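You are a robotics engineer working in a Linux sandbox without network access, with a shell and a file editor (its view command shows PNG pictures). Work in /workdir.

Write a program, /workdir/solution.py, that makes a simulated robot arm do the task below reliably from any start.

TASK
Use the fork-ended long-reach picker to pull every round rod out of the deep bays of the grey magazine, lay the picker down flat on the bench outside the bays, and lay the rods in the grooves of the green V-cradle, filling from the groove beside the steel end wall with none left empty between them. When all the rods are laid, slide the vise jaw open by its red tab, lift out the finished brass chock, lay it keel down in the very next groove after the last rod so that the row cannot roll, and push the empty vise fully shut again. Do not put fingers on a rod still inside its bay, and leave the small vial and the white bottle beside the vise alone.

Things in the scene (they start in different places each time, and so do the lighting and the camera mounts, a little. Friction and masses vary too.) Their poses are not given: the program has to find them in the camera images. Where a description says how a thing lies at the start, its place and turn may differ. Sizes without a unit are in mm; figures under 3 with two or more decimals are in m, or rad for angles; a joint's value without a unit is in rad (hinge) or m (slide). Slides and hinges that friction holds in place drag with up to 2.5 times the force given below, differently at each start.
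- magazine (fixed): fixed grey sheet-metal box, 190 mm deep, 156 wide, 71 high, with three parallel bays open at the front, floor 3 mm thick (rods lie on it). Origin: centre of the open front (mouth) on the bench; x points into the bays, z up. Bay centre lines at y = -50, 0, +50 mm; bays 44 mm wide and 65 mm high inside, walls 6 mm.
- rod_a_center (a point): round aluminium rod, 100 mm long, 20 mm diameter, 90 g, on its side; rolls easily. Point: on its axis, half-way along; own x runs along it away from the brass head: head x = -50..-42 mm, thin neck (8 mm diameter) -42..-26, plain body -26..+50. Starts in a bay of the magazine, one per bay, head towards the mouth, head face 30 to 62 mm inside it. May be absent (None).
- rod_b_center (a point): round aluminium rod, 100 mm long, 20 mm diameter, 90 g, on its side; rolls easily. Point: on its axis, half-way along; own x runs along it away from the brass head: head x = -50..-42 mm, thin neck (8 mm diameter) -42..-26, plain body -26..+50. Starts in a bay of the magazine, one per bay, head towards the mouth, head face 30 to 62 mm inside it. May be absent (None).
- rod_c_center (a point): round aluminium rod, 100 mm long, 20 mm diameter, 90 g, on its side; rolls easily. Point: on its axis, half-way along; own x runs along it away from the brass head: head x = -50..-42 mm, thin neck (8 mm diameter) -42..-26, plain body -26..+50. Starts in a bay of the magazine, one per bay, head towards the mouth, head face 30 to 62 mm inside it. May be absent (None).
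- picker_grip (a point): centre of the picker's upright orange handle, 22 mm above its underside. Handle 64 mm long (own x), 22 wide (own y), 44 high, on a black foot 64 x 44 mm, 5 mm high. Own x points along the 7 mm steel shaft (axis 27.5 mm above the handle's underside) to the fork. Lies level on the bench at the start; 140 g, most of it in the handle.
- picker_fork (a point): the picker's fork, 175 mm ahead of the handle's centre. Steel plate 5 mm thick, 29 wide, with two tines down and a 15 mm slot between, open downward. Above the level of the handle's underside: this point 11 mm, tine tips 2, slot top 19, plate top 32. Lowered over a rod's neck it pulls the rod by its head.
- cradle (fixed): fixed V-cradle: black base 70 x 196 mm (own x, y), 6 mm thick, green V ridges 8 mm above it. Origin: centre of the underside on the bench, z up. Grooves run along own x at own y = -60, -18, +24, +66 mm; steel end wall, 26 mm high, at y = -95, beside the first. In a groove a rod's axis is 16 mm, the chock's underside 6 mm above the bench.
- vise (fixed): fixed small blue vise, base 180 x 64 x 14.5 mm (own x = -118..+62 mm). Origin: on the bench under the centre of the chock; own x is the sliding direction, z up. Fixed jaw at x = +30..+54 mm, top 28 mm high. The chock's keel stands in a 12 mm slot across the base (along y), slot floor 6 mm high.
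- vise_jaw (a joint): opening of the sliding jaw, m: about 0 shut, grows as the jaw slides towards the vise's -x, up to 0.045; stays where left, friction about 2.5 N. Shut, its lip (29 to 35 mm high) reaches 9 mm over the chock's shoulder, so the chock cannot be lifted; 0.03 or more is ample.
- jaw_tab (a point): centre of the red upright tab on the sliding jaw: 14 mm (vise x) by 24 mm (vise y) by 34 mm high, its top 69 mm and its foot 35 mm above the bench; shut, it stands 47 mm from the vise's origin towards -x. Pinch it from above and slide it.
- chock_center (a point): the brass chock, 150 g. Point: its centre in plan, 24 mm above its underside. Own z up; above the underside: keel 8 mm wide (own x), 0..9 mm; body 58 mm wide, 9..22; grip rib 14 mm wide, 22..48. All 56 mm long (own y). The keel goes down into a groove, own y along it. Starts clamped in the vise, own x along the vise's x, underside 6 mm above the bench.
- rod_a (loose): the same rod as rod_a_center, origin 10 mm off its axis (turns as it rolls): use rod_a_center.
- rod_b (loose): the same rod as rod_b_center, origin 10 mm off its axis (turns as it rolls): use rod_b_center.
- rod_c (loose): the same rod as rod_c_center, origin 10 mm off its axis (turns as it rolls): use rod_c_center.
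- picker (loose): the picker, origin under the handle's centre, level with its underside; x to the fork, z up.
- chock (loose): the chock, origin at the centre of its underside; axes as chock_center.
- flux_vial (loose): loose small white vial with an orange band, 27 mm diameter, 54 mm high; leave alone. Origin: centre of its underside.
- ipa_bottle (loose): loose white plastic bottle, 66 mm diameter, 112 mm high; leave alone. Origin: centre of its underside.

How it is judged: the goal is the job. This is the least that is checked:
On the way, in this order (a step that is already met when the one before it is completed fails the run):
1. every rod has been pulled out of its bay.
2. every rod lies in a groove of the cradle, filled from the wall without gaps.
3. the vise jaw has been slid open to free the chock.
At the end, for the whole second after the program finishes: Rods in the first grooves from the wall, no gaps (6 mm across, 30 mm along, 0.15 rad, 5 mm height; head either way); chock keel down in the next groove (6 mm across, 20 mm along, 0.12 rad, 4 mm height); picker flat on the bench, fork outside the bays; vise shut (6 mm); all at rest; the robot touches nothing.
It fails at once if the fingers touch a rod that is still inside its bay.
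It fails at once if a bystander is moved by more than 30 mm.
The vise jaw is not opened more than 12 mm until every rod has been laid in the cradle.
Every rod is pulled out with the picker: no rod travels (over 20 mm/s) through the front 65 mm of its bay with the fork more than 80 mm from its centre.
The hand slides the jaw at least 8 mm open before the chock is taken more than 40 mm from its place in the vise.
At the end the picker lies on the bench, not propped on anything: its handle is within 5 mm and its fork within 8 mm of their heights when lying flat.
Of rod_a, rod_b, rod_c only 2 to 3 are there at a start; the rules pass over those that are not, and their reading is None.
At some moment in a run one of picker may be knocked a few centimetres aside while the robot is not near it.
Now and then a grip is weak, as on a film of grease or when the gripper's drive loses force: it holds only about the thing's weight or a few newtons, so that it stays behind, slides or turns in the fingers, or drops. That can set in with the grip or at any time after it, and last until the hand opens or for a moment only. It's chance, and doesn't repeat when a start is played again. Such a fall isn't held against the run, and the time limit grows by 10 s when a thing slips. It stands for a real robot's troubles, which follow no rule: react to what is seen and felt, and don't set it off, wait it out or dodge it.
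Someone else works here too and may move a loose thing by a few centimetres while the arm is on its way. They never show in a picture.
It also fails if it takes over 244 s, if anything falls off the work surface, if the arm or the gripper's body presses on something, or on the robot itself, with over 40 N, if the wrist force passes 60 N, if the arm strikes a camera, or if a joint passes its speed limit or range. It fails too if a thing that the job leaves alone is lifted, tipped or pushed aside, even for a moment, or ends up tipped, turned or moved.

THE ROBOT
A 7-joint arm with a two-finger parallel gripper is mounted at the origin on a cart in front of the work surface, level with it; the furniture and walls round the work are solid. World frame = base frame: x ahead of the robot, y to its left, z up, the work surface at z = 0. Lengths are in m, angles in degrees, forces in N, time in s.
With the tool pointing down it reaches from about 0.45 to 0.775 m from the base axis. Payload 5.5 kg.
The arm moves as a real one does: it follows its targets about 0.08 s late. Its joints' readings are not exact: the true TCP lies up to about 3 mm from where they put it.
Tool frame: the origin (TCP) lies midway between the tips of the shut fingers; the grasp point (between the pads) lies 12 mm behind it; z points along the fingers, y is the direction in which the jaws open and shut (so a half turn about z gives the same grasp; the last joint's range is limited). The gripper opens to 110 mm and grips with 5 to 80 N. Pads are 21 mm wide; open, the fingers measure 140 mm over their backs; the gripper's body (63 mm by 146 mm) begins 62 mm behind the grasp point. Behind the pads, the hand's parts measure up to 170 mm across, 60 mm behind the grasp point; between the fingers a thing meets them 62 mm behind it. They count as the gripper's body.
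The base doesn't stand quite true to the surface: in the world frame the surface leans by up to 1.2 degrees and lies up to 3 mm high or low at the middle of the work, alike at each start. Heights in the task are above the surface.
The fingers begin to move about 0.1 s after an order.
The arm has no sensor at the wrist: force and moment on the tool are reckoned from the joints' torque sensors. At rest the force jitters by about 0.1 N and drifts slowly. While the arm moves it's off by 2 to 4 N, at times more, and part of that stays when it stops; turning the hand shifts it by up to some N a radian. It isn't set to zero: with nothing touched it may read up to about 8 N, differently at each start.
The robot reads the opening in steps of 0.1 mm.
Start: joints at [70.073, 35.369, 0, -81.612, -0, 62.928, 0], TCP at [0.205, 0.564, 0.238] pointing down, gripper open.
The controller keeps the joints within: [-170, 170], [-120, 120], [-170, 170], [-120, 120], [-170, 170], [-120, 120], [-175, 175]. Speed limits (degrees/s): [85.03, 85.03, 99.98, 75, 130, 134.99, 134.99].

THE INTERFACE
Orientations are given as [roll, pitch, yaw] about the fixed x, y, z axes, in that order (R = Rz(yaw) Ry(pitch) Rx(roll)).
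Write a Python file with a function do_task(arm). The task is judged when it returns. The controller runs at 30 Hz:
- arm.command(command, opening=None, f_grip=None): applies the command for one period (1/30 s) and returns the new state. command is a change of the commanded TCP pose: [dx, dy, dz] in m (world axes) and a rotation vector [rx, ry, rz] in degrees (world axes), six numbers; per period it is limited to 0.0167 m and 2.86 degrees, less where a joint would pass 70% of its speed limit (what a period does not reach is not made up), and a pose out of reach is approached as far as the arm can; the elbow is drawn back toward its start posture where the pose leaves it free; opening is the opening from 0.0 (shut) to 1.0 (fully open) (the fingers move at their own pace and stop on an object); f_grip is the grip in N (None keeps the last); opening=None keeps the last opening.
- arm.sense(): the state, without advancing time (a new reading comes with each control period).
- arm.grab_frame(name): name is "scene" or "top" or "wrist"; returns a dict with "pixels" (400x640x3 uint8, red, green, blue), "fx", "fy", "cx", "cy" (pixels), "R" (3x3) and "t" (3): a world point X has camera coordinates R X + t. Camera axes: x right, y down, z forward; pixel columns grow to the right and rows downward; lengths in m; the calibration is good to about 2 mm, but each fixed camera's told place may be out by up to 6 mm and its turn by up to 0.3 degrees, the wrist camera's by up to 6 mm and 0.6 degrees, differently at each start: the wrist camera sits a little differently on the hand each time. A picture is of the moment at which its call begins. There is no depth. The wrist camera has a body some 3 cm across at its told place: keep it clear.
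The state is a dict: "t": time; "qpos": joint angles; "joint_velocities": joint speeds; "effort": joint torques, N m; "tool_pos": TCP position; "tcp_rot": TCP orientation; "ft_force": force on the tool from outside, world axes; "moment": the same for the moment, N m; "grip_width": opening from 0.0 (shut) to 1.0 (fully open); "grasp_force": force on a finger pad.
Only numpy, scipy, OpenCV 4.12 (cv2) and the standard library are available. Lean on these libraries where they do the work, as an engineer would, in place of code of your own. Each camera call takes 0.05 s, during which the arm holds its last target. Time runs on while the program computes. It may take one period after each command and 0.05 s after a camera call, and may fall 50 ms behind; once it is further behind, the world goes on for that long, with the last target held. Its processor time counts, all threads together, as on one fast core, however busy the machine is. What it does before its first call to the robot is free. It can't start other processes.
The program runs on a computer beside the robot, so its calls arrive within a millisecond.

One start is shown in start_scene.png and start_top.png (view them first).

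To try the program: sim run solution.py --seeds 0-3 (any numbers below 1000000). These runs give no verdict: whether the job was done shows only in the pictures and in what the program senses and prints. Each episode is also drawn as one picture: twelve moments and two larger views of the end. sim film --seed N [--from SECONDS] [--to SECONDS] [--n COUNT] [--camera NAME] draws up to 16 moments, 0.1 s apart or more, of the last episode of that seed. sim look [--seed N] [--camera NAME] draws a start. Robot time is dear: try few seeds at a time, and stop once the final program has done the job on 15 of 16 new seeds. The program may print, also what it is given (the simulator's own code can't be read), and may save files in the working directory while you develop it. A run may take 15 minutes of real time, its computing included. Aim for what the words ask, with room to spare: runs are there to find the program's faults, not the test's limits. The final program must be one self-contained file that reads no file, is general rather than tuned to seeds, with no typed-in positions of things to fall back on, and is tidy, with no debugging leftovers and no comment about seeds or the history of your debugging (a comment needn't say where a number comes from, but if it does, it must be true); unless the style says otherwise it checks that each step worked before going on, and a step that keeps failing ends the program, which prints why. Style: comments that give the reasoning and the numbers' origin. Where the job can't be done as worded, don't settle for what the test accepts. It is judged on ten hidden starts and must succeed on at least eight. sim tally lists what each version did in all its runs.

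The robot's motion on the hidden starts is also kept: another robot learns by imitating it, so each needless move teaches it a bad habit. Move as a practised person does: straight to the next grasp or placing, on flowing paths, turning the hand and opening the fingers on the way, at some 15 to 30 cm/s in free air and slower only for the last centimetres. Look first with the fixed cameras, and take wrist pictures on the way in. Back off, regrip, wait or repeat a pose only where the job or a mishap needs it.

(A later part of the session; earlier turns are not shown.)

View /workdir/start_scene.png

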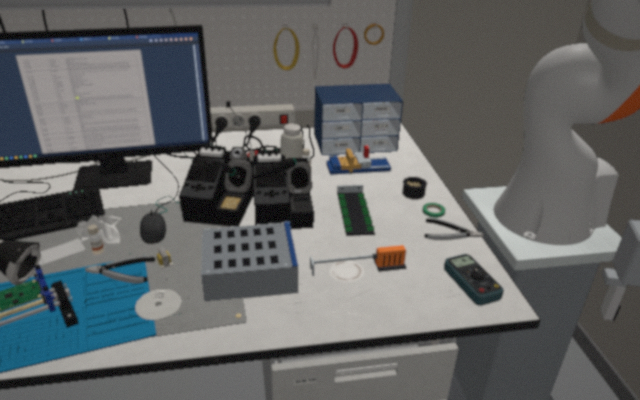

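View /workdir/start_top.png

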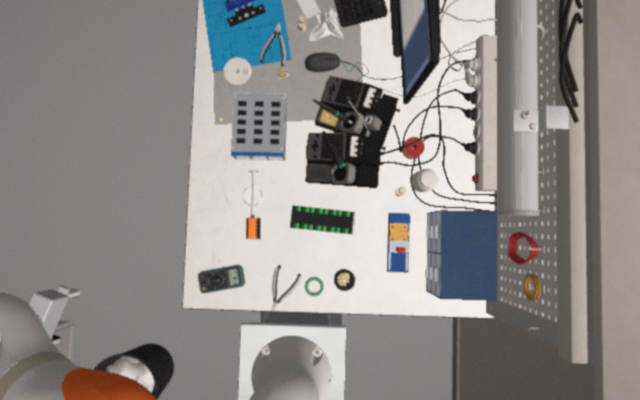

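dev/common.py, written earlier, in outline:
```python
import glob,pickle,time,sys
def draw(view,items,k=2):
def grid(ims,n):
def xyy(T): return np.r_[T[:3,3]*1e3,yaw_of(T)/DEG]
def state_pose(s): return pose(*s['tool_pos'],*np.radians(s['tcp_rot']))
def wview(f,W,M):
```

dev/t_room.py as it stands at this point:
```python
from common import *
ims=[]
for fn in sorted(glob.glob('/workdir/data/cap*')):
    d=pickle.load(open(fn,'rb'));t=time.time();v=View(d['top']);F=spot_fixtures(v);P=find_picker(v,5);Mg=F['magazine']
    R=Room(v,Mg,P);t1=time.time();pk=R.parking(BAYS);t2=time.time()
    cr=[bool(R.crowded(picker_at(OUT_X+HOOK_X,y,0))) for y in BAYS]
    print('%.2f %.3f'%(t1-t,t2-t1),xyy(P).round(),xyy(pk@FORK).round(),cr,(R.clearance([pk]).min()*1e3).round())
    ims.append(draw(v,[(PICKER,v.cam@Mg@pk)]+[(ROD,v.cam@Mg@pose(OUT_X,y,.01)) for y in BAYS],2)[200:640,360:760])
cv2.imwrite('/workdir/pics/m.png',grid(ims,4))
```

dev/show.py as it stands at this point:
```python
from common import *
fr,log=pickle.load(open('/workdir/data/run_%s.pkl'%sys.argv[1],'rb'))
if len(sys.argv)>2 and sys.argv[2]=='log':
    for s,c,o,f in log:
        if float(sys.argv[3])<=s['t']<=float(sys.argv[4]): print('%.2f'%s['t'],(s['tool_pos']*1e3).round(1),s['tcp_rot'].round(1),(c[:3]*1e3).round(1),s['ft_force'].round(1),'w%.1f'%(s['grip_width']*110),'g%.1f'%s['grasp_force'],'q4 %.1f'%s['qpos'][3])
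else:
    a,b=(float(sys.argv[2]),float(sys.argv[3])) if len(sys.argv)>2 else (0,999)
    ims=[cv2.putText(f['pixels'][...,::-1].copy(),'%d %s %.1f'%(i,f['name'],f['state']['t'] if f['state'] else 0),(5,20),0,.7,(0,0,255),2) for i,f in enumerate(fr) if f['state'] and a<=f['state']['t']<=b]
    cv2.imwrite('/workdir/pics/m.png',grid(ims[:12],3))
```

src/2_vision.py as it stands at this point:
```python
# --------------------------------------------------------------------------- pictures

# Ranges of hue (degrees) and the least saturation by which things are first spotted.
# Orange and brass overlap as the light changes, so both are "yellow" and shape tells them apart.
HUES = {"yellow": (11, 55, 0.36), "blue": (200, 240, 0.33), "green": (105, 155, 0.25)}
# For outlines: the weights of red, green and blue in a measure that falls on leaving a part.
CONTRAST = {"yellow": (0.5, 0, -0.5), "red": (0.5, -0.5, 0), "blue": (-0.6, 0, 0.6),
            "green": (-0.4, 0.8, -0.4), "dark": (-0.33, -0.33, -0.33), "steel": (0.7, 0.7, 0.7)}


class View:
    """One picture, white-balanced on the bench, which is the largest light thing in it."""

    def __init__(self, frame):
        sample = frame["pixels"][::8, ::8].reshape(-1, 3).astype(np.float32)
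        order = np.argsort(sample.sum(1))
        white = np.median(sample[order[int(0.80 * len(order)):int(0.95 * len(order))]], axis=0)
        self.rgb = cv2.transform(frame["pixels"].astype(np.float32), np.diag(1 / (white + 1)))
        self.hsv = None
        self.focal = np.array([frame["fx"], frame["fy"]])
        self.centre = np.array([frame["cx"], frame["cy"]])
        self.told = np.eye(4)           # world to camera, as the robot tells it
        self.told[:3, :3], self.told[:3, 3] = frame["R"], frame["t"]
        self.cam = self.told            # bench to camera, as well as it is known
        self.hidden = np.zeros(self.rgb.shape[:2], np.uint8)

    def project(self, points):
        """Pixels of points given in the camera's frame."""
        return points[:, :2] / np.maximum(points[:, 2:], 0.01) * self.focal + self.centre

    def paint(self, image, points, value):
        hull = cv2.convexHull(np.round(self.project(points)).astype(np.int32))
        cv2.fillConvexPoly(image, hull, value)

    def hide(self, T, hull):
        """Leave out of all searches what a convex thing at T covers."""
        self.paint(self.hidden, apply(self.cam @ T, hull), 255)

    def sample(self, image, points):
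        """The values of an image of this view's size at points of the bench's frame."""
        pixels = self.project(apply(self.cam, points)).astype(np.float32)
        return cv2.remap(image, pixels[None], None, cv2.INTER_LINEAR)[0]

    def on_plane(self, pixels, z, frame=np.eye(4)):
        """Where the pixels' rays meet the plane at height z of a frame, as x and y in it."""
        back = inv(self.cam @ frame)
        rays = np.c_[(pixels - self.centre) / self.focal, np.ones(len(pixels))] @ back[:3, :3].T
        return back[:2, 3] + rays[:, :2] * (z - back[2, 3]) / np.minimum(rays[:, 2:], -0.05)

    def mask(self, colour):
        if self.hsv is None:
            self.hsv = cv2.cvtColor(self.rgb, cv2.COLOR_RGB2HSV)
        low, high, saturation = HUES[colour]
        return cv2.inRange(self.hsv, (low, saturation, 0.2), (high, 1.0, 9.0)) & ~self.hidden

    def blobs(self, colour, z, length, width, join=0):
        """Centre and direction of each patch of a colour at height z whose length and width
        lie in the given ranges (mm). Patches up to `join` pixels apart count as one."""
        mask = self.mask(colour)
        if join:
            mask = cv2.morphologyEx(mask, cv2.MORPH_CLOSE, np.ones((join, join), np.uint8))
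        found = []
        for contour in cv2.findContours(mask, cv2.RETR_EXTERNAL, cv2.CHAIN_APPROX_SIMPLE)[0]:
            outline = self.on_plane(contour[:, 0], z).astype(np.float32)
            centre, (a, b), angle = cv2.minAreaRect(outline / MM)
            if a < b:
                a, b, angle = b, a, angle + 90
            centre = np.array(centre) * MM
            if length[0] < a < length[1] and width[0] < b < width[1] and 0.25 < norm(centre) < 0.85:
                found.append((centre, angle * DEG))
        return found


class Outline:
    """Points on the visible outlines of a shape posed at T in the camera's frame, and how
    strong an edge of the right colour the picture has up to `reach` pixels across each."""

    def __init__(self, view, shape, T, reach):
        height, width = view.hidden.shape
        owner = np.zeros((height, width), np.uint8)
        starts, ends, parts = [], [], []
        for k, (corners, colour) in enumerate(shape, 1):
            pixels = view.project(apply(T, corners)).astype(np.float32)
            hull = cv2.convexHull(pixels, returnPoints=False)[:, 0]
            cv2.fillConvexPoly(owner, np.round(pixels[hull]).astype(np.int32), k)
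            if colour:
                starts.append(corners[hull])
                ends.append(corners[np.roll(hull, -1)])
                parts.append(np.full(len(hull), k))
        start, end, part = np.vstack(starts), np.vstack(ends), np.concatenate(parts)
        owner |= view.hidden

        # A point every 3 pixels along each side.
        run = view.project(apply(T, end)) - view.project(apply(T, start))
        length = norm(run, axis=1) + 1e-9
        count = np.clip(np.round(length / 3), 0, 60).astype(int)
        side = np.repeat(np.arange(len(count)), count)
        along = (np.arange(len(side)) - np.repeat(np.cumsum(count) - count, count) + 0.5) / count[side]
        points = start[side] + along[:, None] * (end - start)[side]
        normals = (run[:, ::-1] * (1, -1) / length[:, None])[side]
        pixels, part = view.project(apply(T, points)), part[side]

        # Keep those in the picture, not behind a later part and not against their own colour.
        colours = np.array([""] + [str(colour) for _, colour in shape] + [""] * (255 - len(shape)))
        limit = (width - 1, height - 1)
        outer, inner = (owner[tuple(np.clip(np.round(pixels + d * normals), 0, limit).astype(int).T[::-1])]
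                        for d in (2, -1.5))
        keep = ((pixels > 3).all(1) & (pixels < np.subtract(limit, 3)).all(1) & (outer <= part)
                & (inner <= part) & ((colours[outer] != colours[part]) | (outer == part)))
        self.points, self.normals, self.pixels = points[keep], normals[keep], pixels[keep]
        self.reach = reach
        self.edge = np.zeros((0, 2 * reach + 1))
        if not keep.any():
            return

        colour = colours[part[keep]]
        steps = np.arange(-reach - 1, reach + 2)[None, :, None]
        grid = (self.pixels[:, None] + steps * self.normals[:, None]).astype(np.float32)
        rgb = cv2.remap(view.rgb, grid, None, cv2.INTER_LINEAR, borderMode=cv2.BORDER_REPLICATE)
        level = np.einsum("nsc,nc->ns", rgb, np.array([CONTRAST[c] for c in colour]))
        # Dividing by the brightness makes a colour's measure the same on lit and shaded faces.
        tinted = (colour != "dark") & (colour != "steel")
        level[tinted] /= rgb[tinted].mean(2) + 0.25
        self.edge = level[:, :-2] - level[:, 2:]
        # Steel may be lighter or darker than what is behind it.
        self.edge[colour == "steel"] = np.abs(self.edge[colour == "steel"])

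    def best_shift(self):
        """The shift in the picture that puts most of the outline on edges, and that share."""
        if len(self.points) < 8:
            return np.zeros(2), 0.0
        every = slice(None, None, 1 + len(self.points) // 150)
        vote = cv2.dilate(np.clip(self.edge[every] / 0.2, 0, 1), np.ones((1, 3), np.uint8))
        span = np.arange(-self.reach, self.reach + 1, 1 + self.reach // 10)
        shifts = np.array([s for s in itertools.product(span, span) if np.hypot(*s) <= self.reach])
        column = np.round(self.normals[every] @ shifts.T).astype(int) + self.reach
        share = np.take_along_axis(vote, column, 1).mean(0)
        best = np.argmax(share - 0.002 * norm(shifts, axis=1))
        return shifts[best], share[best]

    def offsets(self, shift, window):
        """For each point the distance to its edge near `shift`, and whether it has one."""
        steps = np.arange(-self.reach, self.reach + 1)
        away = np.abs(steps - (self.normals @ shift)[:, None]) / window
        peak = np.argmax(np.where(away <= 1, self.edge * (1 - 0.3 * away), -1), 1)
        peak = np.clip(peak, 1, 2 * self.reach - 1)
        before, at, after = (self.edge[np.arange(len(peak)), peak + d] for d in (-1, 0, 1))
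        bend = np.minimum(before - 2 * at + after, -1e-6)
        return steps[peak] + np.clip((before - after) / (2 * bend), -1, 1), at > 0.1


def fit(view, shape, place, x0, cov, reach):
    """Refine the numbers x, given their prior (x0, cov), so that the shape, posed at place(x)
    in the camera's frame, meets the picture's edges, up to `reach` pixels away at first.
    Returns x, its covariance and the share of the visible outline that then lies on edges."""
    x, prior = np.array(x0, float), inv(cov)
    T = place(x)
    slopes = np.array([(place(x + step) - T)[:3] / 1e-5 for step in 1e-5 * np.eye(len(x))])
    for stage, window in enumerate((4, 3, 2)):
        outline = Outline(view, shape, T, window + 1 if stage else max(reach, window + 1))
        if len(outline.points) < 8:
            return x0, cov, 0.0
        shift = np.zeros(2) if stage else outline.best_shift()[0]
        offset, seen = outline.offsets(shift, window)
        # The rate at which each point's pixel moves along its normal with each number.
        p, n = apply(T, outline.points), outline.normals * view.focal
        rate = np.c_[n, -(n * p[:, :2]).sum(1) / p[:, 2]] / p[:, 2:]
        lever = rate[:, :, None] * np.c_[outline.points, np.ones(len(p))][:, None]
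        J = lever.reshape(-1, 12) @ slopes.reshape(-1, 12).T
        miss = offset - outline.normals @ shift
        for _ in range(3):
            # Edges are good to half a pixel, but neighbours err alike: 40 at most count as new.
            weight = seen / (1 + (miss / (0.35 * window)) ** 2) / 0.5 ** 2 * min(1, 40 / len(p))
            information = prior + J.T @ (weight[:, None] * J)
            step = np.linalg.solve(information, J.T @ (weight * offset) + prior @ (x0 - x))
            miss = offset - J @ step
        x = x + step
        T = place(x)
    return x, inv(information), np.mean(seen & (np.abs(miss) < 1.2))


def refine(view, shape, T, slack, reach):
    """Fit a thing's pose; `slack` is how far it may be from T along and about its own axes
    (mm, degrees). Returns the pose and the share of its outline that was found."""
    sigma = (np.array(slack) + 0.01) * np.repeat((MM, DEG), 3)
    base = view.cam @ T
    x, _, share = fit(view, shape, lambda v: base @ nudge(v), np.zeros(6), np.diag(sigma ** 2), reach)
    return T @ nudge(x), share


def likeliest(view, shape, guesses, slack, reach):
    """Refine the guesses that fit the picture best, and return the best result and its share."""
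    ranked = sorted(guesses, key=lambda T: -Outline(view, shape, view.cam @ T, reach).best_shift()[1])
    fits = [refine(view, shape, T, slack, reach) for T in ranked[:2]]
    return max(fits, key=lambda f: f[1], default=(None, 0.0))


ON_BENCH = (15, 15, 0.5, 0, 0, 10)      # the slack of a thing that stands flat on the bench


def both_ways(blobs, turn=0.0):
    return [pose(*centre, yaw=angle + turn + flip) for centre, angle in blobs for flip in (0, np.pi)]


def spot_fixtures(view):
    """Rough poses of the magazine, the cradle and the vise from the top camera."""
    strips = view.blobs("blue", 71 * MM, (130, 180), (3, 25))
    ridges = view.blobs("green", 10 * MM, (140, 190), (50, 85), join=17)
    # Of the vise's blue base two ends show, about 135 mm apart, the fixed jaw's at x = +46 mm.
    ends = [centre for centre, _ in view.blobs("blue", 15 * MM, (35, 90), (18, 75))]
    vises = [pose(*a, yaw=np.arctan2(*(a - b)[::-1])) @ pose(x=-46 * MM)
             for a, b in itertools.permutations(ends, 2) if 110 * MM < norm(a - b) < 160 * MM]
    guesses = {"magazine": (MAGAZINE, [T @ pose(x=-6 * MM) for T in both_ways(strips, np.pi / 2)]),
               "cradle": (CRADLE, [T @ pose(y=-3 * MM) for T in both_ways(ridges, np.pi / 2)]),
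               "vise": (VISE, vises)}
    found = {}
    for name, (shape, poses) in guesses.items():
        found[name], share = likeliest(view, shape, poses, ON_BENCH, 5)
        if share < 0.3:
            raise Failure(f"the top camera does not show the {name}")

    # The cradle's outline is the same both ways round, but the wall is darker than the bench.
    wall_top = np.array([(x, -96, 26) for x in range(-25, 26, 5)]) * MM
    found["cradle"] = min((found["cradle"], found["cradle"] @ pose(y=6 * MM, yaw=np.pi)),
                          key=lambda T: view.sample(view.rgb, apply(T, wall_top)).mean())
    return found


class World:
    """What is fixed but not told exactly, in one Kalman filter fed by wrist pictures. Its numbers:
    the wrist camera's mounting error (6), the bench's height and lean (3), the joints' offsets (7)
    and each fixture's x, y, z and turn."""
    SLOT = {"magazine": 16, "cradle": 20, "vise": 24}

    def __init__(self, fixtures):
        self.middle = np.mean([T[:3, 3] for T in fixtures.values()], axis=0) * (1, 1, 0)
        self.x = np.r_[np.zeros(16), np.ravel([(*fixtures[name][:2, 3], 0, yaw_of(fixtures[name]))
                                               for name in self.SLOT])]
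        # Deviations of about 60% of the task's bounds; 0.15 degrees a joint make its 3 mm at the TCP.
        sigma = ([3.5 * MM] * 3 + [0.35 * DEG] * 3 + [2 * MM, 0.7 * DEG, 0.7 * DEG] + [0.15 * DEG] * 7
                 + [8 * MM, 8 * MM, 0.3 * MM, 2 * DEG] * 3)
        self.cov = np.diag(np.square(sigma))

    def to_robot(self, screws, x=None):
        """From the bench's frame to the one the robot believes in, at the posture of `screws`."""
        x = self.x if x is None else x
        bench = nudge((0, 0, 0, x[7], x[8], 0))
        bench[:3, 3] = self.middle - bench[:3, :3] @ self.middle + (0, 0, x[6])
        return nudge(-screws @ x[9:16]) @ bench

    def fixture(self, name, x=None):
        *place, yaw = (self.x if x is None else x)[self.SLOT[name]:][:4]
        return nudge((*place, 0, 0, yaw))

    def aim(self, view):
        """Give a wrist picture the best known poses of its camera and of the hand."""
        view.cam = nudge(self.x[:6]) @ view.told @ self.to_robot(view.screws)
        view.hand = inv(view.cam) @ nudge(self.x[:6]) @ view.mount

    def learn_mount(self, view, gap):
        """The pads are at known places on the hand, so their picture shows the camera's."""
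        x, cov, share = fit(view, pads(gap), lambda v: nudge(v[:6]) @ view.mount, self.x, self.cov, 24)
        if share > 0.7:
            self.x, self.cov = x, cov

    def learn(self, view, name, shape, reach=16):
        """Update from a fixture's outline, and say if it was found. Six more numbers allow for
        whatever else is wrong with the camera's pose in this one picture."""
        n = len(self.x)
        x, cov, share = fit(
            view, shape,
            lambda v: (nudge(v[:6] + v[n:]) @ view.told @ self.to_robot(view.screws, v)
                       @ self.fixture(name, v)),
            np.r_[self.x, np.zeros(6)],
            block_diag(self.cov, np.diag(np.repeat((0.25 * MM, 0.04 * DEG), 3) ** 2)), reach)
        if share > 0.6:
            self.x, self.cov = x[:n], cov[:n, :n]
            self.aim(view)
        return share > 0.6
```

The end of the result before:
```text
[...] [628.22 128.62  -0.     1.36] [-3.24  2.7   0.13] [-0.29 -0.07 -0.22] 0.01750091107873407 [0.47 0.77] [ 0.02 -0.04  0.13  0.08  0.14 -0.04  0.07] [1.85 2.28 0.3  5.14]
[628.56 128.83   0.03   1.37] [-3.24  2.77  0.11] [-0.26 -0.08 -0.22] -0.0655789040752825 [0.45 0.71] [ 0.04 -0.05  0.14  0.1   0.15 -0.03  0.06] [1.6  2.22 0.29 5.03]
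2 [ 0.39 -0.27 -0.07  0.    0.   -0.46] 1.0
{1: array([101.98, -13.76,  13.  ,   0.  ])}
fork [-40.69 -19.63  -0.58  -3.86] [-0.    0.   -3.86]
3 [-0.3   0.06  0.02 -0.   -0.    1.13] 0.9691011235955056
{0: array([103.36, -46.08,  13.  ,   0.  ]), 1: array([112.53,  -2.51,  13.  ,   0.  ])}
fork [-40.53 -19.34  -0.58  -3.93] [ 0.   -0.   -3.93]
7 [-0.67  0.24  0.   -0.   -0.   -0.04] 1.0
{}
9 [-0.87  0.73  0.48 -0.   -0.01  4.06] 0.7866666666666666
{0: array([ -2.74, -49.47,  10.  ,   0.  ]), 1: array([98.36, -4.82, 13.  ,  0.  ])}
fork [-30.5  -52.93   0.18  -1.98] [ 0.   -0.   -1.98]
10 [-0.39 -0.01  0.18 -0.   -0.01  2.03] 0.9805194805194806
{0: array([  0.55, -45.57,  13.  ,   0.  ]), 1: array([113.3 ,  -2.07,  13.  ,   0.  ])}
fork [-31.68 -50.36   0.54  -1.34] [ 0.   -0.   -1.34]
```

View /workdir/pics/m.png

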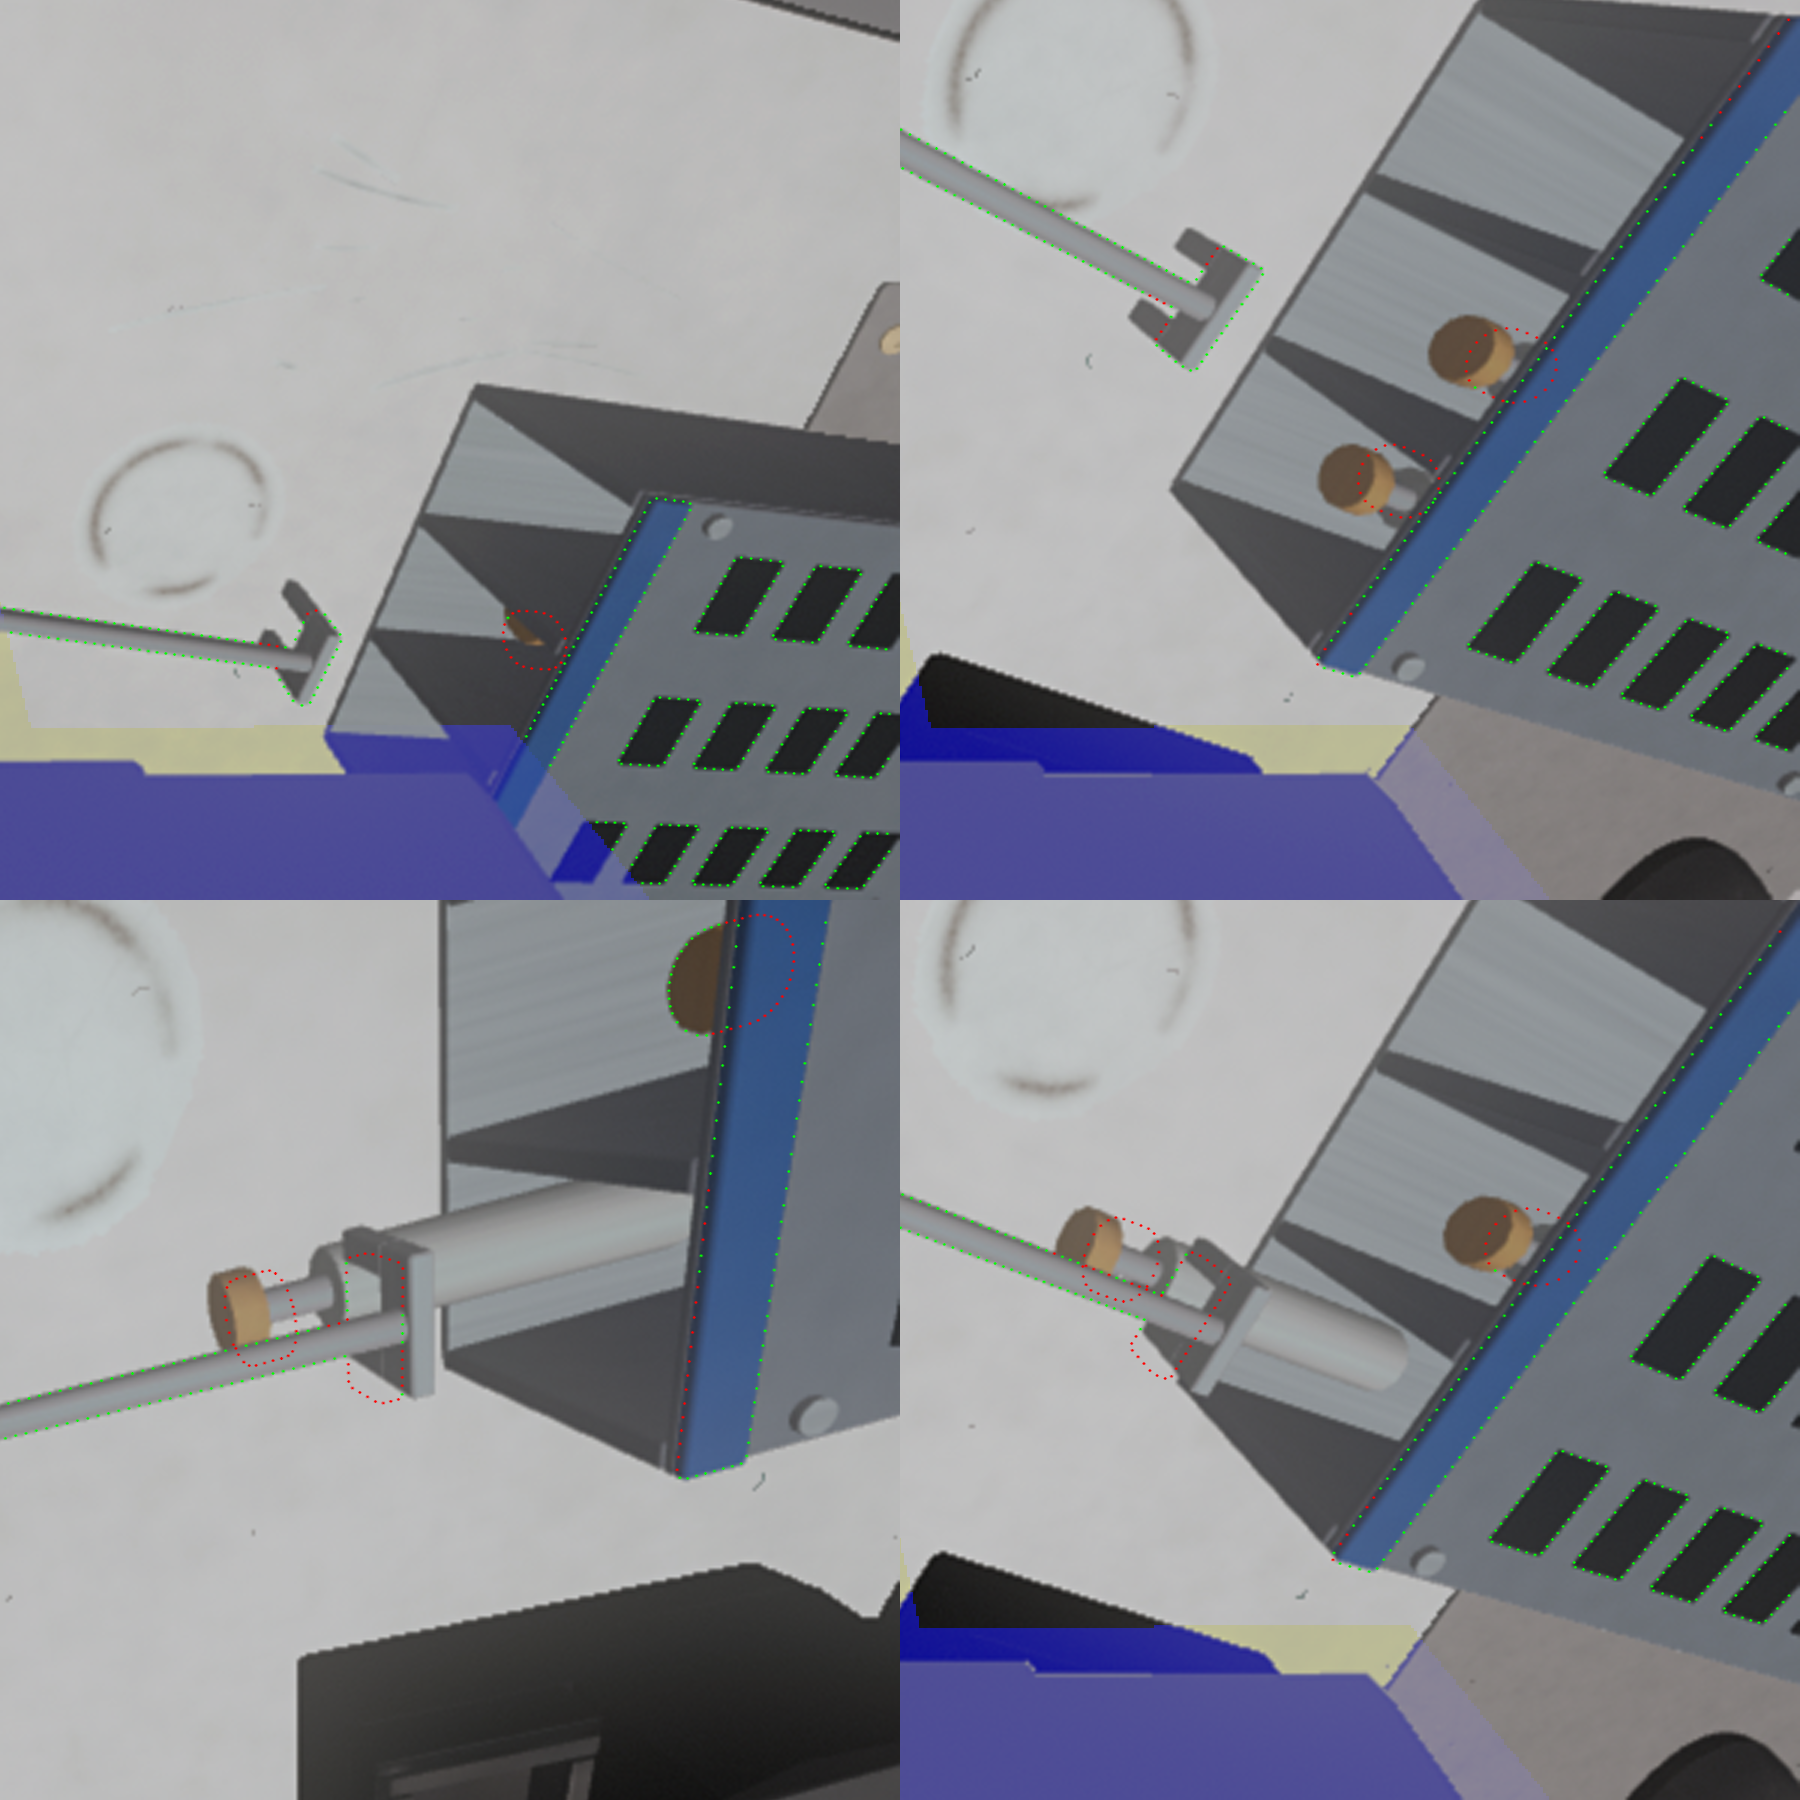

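```bash
cd /workdir; cat > dev/t_x.py <<'E'
from common import *
for k in range(1,6):
    fr,log=pickle.load(open('/workdir/data/keep%d.pkl'%k,'rb'));W,M=replay(fr,4);v=wview(fr[3],W,M);v.mask('blue');Mg=W.fixture('magazine')
    m=np.zeros_like(v.hidden);v.paint(m,apply(v.cam@Mg,box((0,0),(-72,72),(0,66))),1);h=v.hsv[m>0];y=h[(h[:,0]>5)&(h[:,0]<60)&(h[:,1]>.15)];o=h[~((h[:,0]>5)&(h[:,0]<60)&(h[:,1]>.15))]
    print(k,len(y),np.percentile(y,[10,30,60,90],axis=0).T.ravel(),np.percentile(o[:,1],[50,99]))
top=View(fr[0]);F=spot_fixtures(top);print([xyy(t) for t in F.values()]);P=find_picker(top,5);R=Room(top,F['magazine'],P);pk=R.parking(BAYS);print(xyy(pk),xyy(Mg@pk),[R.crowded(picker_at(-.102,y,0)) for y in BAYS])
ims=[]
L=[(d['top'],d['scene']) for d in (pickle.load(open(fn,'rb')) for fn in sorted(glob.glob('/workdir/data/cap*')))]
for k in (1,2,3,4): fr,_=pickle.load(open('/workdir/data/keep%d.pkl'%k,'rb'));L.append((fr[0],[f for f in fr if f['name']=='scene'][0]))
for t,s in L:
    C=spot_fixtures(View(t))['cradle'];v=View(s)
    if abs(yaw_of(C))>1: C=C@pose(y=.006,yaw=np.pi)
    C,sh=refine(v,CRADLE[:-1],C,(10,10,2,0,0,1),8)
    pts=np.array([(x,-94,z) for x in range(-24,25,6) for z in (12,16,20)])*MM
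    print(round(sh,2),[np.median(v.sample(v.rgb,apply(T,pts)),0) for T in (C,C@pose(y=.006,yaw=np.pi))])
    u=v.project(apply(v.cam@C,[(0,0,0)]))[0].astype(int)*3
    ims.append(draw(v,[],3)[u[1]-150:u[1]+120,u[0]-150:u[0]+150])
cv2.imwrite('/workdir/pics/m.png',grid(ims,5))
E
python3 dev/t_x.py
```

View /workdir/pics/m.png

```text
1 964 [38.44 39.4  39.98 40.96  0.43  0.53  0.55  0.57  0.45  0.46  0.48  0.84] [0.04 0.1 ]
2 990 [28.18 29.38 30.51 34.25  0.31  0.33  0.35  0.45  0.48  0.49  0.51  0.83] [0.06 0.08]
3 1727 [36.44 37.74 38.54 39.49  0.41  0.53  0.55  0.57  0.41  0.42  0.45  0.8 ] [0.04 0.07]
4 1262 [34.5  35.27 36.2  39.42  0.44  0.54  0.59  0.6   0.44  0.46  0.49  0.92] [0.02 0.06]
5 1668 [32.88 34.11 35.04 39.87  0.41  0.49  0.51  0.54  0.44  0.45  0.46  0.86] [0.07 0.1 ]
[array([659.9 , 146.75,  -0.06,  -8.11]), array([474.62, -88.13,  -0.08,  -0.26]), array([ 463.03, -274.69,   -0.12,    5.19])]
[-274.45   50.15    0.     20.  ] [398.06 230.51  -0.    12.43] [np.False_, np.False_, np.False_]
0.68 [array([0.75, 0.76, 0.78], dtype=float32), array([0.18, 0.19, 0.13], dtype=float32)]
0.82 [array([0.5 , 0.5 , 0.49], dtype=float32), array([0.14, 0.15, 0.14], dtype=float32)]
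0.89 [array([0.54, 0.55, 0.58], dtype=float32), array([0.34, 0.35, 0.34], dtype=float32)]
0.81 [array([0.48, 0.49, 0.48], dtype=float32), array([0.13, 0.13, 0.15], dtype=float32)]
0.87 [array([0.51, 0.52, 0.54], dtype=float32), array([0.36, 0.37, 0.37], dtype=float32)]
0.88 [array([0.49, 0.47, 0.46], dtype=float32), array([0.15, 0.15, 0.16], dtype=float32)]
0.8 [array([0.49, 0.48, 0.5 ], dtype=float32), array([0.13, 0.15, 0.14], dtype=float32)]
0.76 [array([0.44, 0.44, 0.43], dtype=float32), array([0.15, 0.16, 0.16], dtype=float32)]
0.84 [array([0.46, 0.47, 0.48], dtype=float32), array([0.29, 0.29, 0.29], dtype=float32)]
0.88 [array([0.48, 0.47, 0.48], dtype=float32), array([0.13, 0.14, 0.14], dtype=float32)]
0.83 [array([0.49, 0.5 , 0.53], dtype=float32), array([0.23, 0.24, 0.25], dtype=float32)]
0.84 [array([0.4 , 0.39, 0.38], dtype=float32), array([0.14, 0.15, 0.15], dtype=float32)]
0.91 [array([0.54, 0.52, 0.51], dtype=float32), array([0.35, 0.35, 0.35], dtype=float32)]
0.88 [array([0.74, 0.73, 0.78], dtype=float32), array([0.26, 0.27, 0.26], dtype=float32)]
0.72 [array([0.46, 0.44, 0.44], dtype=float32), array([0.15, 0.17, 0.16], dtype=float32)]
0.82 [array([0.52, 0.5 , 0.51], dtype=float32), array([0.13, 0.14, 0.14], dtype=float32)]
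0.88 [array([0.55, 0.56, 0.57], dtype=float32), array([0.3 , 0.31, 0.31], dtype=float32)]
0.73 [array([0.46, 0.47, 0.49], dtype=float32), array([0.13, 0.15, 0.15], dtype=float32)]
0.75 [array([0.38, 0.37, 0.39], dtype=float32), array([0.38, 0.46, 0.42], dtype=float32)]
0.68 [array([0.68, 0.67, 0.69], dtype=float32), array([0.13, 0.16, 0.14], dtype=float32)]
```

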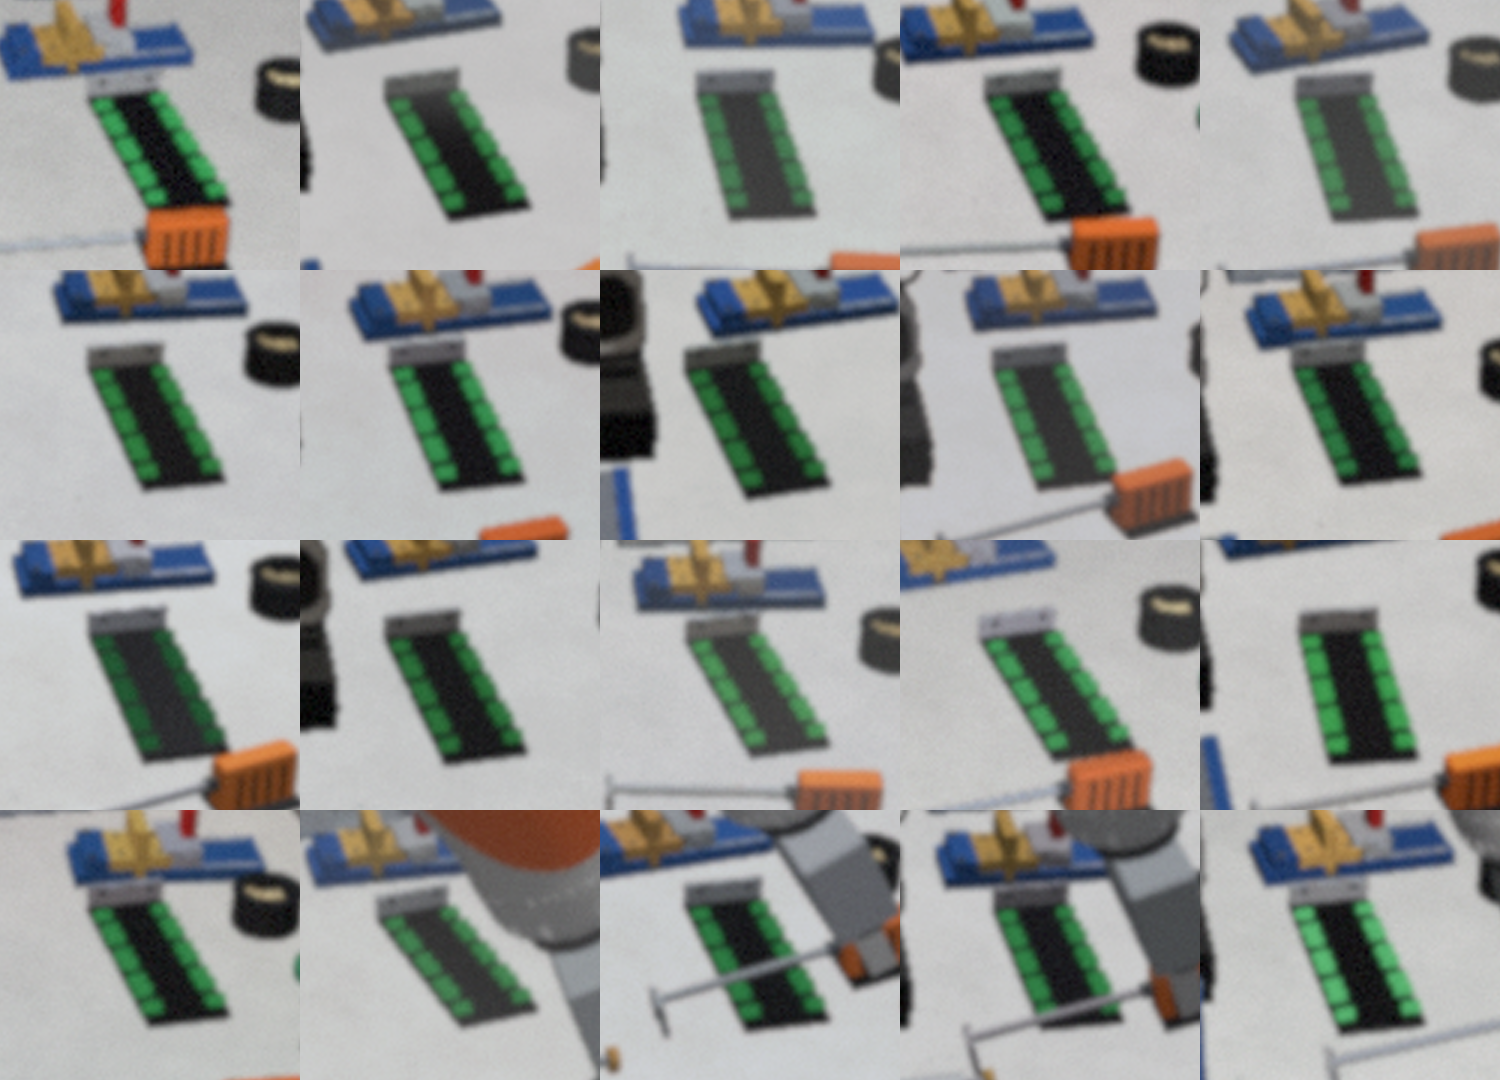

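```bash
cd /workdir; cat > dev/t_x.py <<'E'
from common import *
fr,log=pickle.load(open('/workdir/data/keep5.pkl','rb'));W,M=replay(fr,4);v=wview(fr[3],W,M);Mg=W.fixture('magazine');v.hide(Mg,MAGAZINE_HULL)
top=View(fr[0]);P0=find_picker(top,5);P=find_picker(v);print(xyy(P0),P is not None and xyy(P),v.blobs("yellow", 30 * MM, (35, 140), (12, 100)))
cv2.imwrite('/workdir/pics/m.png',np.hstack([draw(v,[(PICKER,v.cam@P)] if P is not None else [],1.5),draw(top,[(PICKER,top.cam@P0)],1.5)]))
E
python3 dev/t_x.py
```

View /workdir/pics/m.png

```text
[402.04 197.24  -0.04  13.66] [ 405.22  191.43   -0.68 -165.09] [(array([0.4 , 0.19]), 0.3256994414420788)]
```

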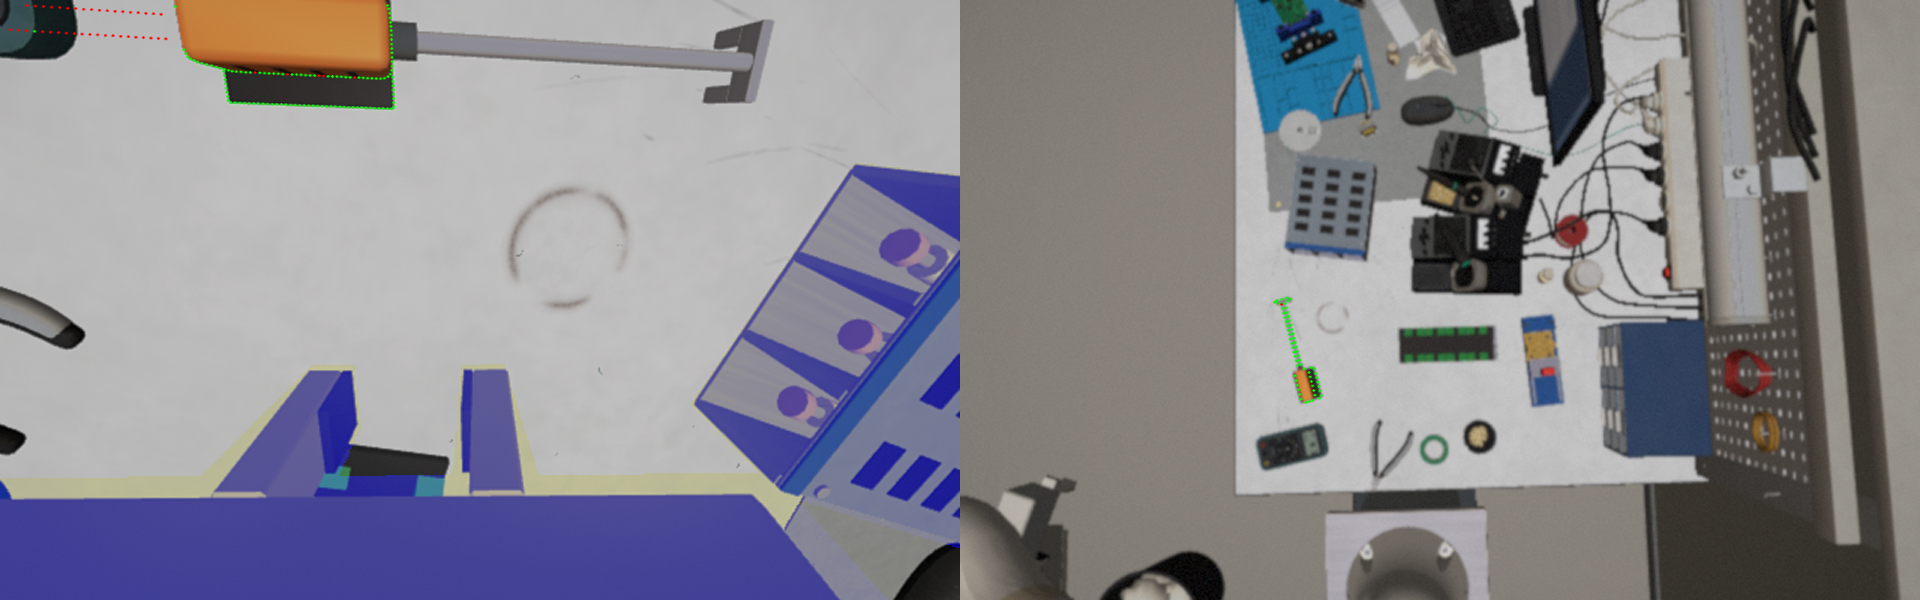

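```bash
cd /workdir; python3 - <<'E'
p='src/2_vision.py';s=open(p).read()
a=s.index('def both_ways');b=s.index('class World:')
s=s[:a]+'''def both_ways(blobs):
    """The two poses whose y runs along each long patch."""
    return [pose(*centre, yaw=angle + turn) for centre, angle in blobs for turn in (-np.pi / 2, np.pi / 2)]


def spot_fixtures(top, scene):
    """Rough poses (good to about 1 cm) of the magazine, the cradle and the vise."""
    strips = top.blobs("blue", 71 * MM, (130, 180), (3, 25))
    ridges = top.blobs("green", 10 * MM, (140, 190), (50, 85), join=17)
    # Two ends of the vise's blue base show, about 135 mm apart; the chock is by the one at x = 46 mm.
    ends = [centre for centre, _ in top.blobs("blue", 15 * MM, (35, 90), (18, 75))]
    vises = [pose(*a, yaw=np.arctan2(*(a - b)[::-1])) @ pose(x=-46 * MM)
             for a, b in itertools.permutations(ends, 2) if 110 * MM < norm(a - b) < 160 * MM]
    brass = top.mask("yellow")
    guesses = {"magazine": (MAGAZINE, [T @ pose(x=-6 * MM) for T in both_ways(strips)]),
               "cradle": (CRADLE, [T @ pose(y=-3 * MM) for T in both_ways(ridges)]),
               "vise": (VISE, [T for T in vises if top.sample(brass, apply(T, [(0, 0, 35 * MM)]))[0]])}
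    found = {}
    for name, (shape, poses) in guesses.items():
        found[name], share = likeliest(top, shape, poses, ON_BENCH, 5)
        if share < 0.3:
            raise Failure(f"the top camera does not show the {name}")

    # From above the cradle looks the same both ways round. The scene camera sees the wall's face:
    # a grey that differs from what is behind it, the bench at the far end and the base at the near.
    seen, _ = refine(scene, CRADLE[:-1], found["cradle"], (10, 10, 2, 0, 0, 1), 8)
    base = scene.sample(scene.rgb, apply(seen, [(0, 0, 6 * MM)])).mean()
    face = np.array([(x, -94, z) for x in range(-24, 25, 6) for z in (12, 16, 20)]) * MM

    def wall_shows(turn):
        rgb = scene.sample(scene.rgb, apply(seen @ turn, face))
        behind = 1.0 if inv(scene.cam @ seen @ turn)[1, 3] > 0 else base
        return np.median(np.abs(rgb.mean(1) - behind) * (np.ptp(rgb, axis=1) < 0.15))

    found["cradle"] = found["cradle"] @ max((np.eye(4), pose(y=6 * MM, yaw=np.pi)), key=wall_shows)
    return found


'''+s[b:]
s=s.replace('''        self.cov = np.diag(np.square(sigma))
''','''        self.cov = np.diag(np.square(sigma))
        for axis in (0, 1):             # the top camera's error shifts all the fixtures alike
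            shared = np.add(list(self.SLOT.values()), axis)
            self.cov[np.ix_(shared, shared)] += (7 * MM) ** 2
        self.known = set()              # the fixtures that the wrist camera has confirmed
''').replace("[8 * MM, 8 * MM, 0.3 * MM, 2 * DEG] * 3","[4 * MM, 4 * MM, 0.3 * MM, 2.5 * DEG] * 3")
s=s.replace('''            self.x, self.cov = x[:n], cov[:n, :n]
''','''            self.x, self.cov = x[:n], cov[:n, :n]
            self.known.add(name)
''')
s=s.replace('"yellow": (11, 55, 0.36)','"yellow": (11, 55, 0.25)')
s=s.replace('''CONTRAST = {"yellow": (0.5, 0, -0.5), "red": (0.5, -0.5, 0), "blue": (-0.6, 0, 0.6),
            "green": (-0.4, 0.8, -0.4), "dark": (-0.33, -0.33, -0.33), "steel": (0.7, 0.7, 0.7)}''','''CONTRAST = {"yellow": (0.9, 0, -0.9), "red": (0.7, -0.7, 0), "blue": (-0.8, 0, 0.8),
            "green": (-0.5, 1.0, -0.5), "dark": (-0.4, -0.4, -0.4), "steel": (0.7, 0.7, 0.7)}''')
open(p,'w').write(s)
E
cat > dev/t_x.py <<'E'
from common import *
ims=[]
L=[(d['top'],d['scene']) for d in (pickle.load(open(fn,'rb')) for fn in sorted(glob.glob('/workdir/data/cap*')))]
for k in (1,2,4,5): fr,_=pickle.load(open('/workdir/data/keep%d.pkl'%k,'rb'));L.append((fr[0],[f for f in fr if f['name']=='scene'][-1]))
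for t,s in L:
    v=View(t);F=spot_fixtures(v,View(s));print(*[xyy(T)[[0,1,3]].round() for T in F.values()])
    u=v.project(apply(v.cam,[(.53,-.32,0)]))[0].astype(int)*4
    im=draw(v,[],4);p=((v.project(apply(v.cam@F['vise'],box((-73,73),(-32,32),(106,106))))+.5)*4).astype('i4');cv2.polylines(im,[cv2.convexHull(p)],True,(0,0,255))
    ims.append(im[u[1]-180:u[1]+180,u[0]-180:u[0]+180])
cv2.imwrite('/workdir/pics/m.png',grid(ims,5))
E
python3 dev/t_x.py
```

View /workdir/pics/m.png

```text
[625. 111.  -8.] [424. -99.   4.] [ 469. -269.    2.]
[626. 235.  -7.] [458. -57.   2.] [ 471. -280.    5.]
[668. 146.  -7.] [456. -59.  -3.] [ 416. -267.   -5.]
[671. 150.  -6.] [442. -37.   1.] [ 475. -232.    0.]
[665. 109.   0.] [436. -58.  -5.] [ 435. -246.    9.]
[655. 203.  -8.] [428. -80.   1.] [ 407. -290.   -2.]
[672.  94.  -5.] [443. -59.  -1.] [ 425. -237.    1.]
[627. 149.  -5.] [495. -65.   4.] [ 440. -240.    4.]
[646. 155.  -8.] [470. -91.  -2.] [ 440. -287.   -3.]
[612. 196.  -8.] [ 452. -121.   -0.] [ 446. -287.    2.]
[618. 104.  -3.] [441. -48.  -0.] [ 457. -246.   -3.]
[667. 188.  -8.] [487. -59.   4.] [ 472. -294.    7.]
[623. 168.  -2.] [ 430. -115.    5.] [ 442. -293.   -5.]
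[634. 201.  -8.] [424. -82.   4.] [ 481. -313.    8.]
[608. 191.  -3.] [466. -22.  -6.] [ 467. -300.    4.]
[637. 121.  -5.] [ 403. -109.    2.] [ 377. -273.   -5.]
[633. 148.  -9.] [ 422. -128.    7.] [ 445. -322.   -3.]
[625. 134.   1.] [426. -37.   1.] [ 476. -233.    7.]
[625. 118.  -8.] [468. -54. 180.] [ 455. -229.    3.]
[660. 147.  -8.] [475. -88.  -0.] [ 464. -275.    5.]
```

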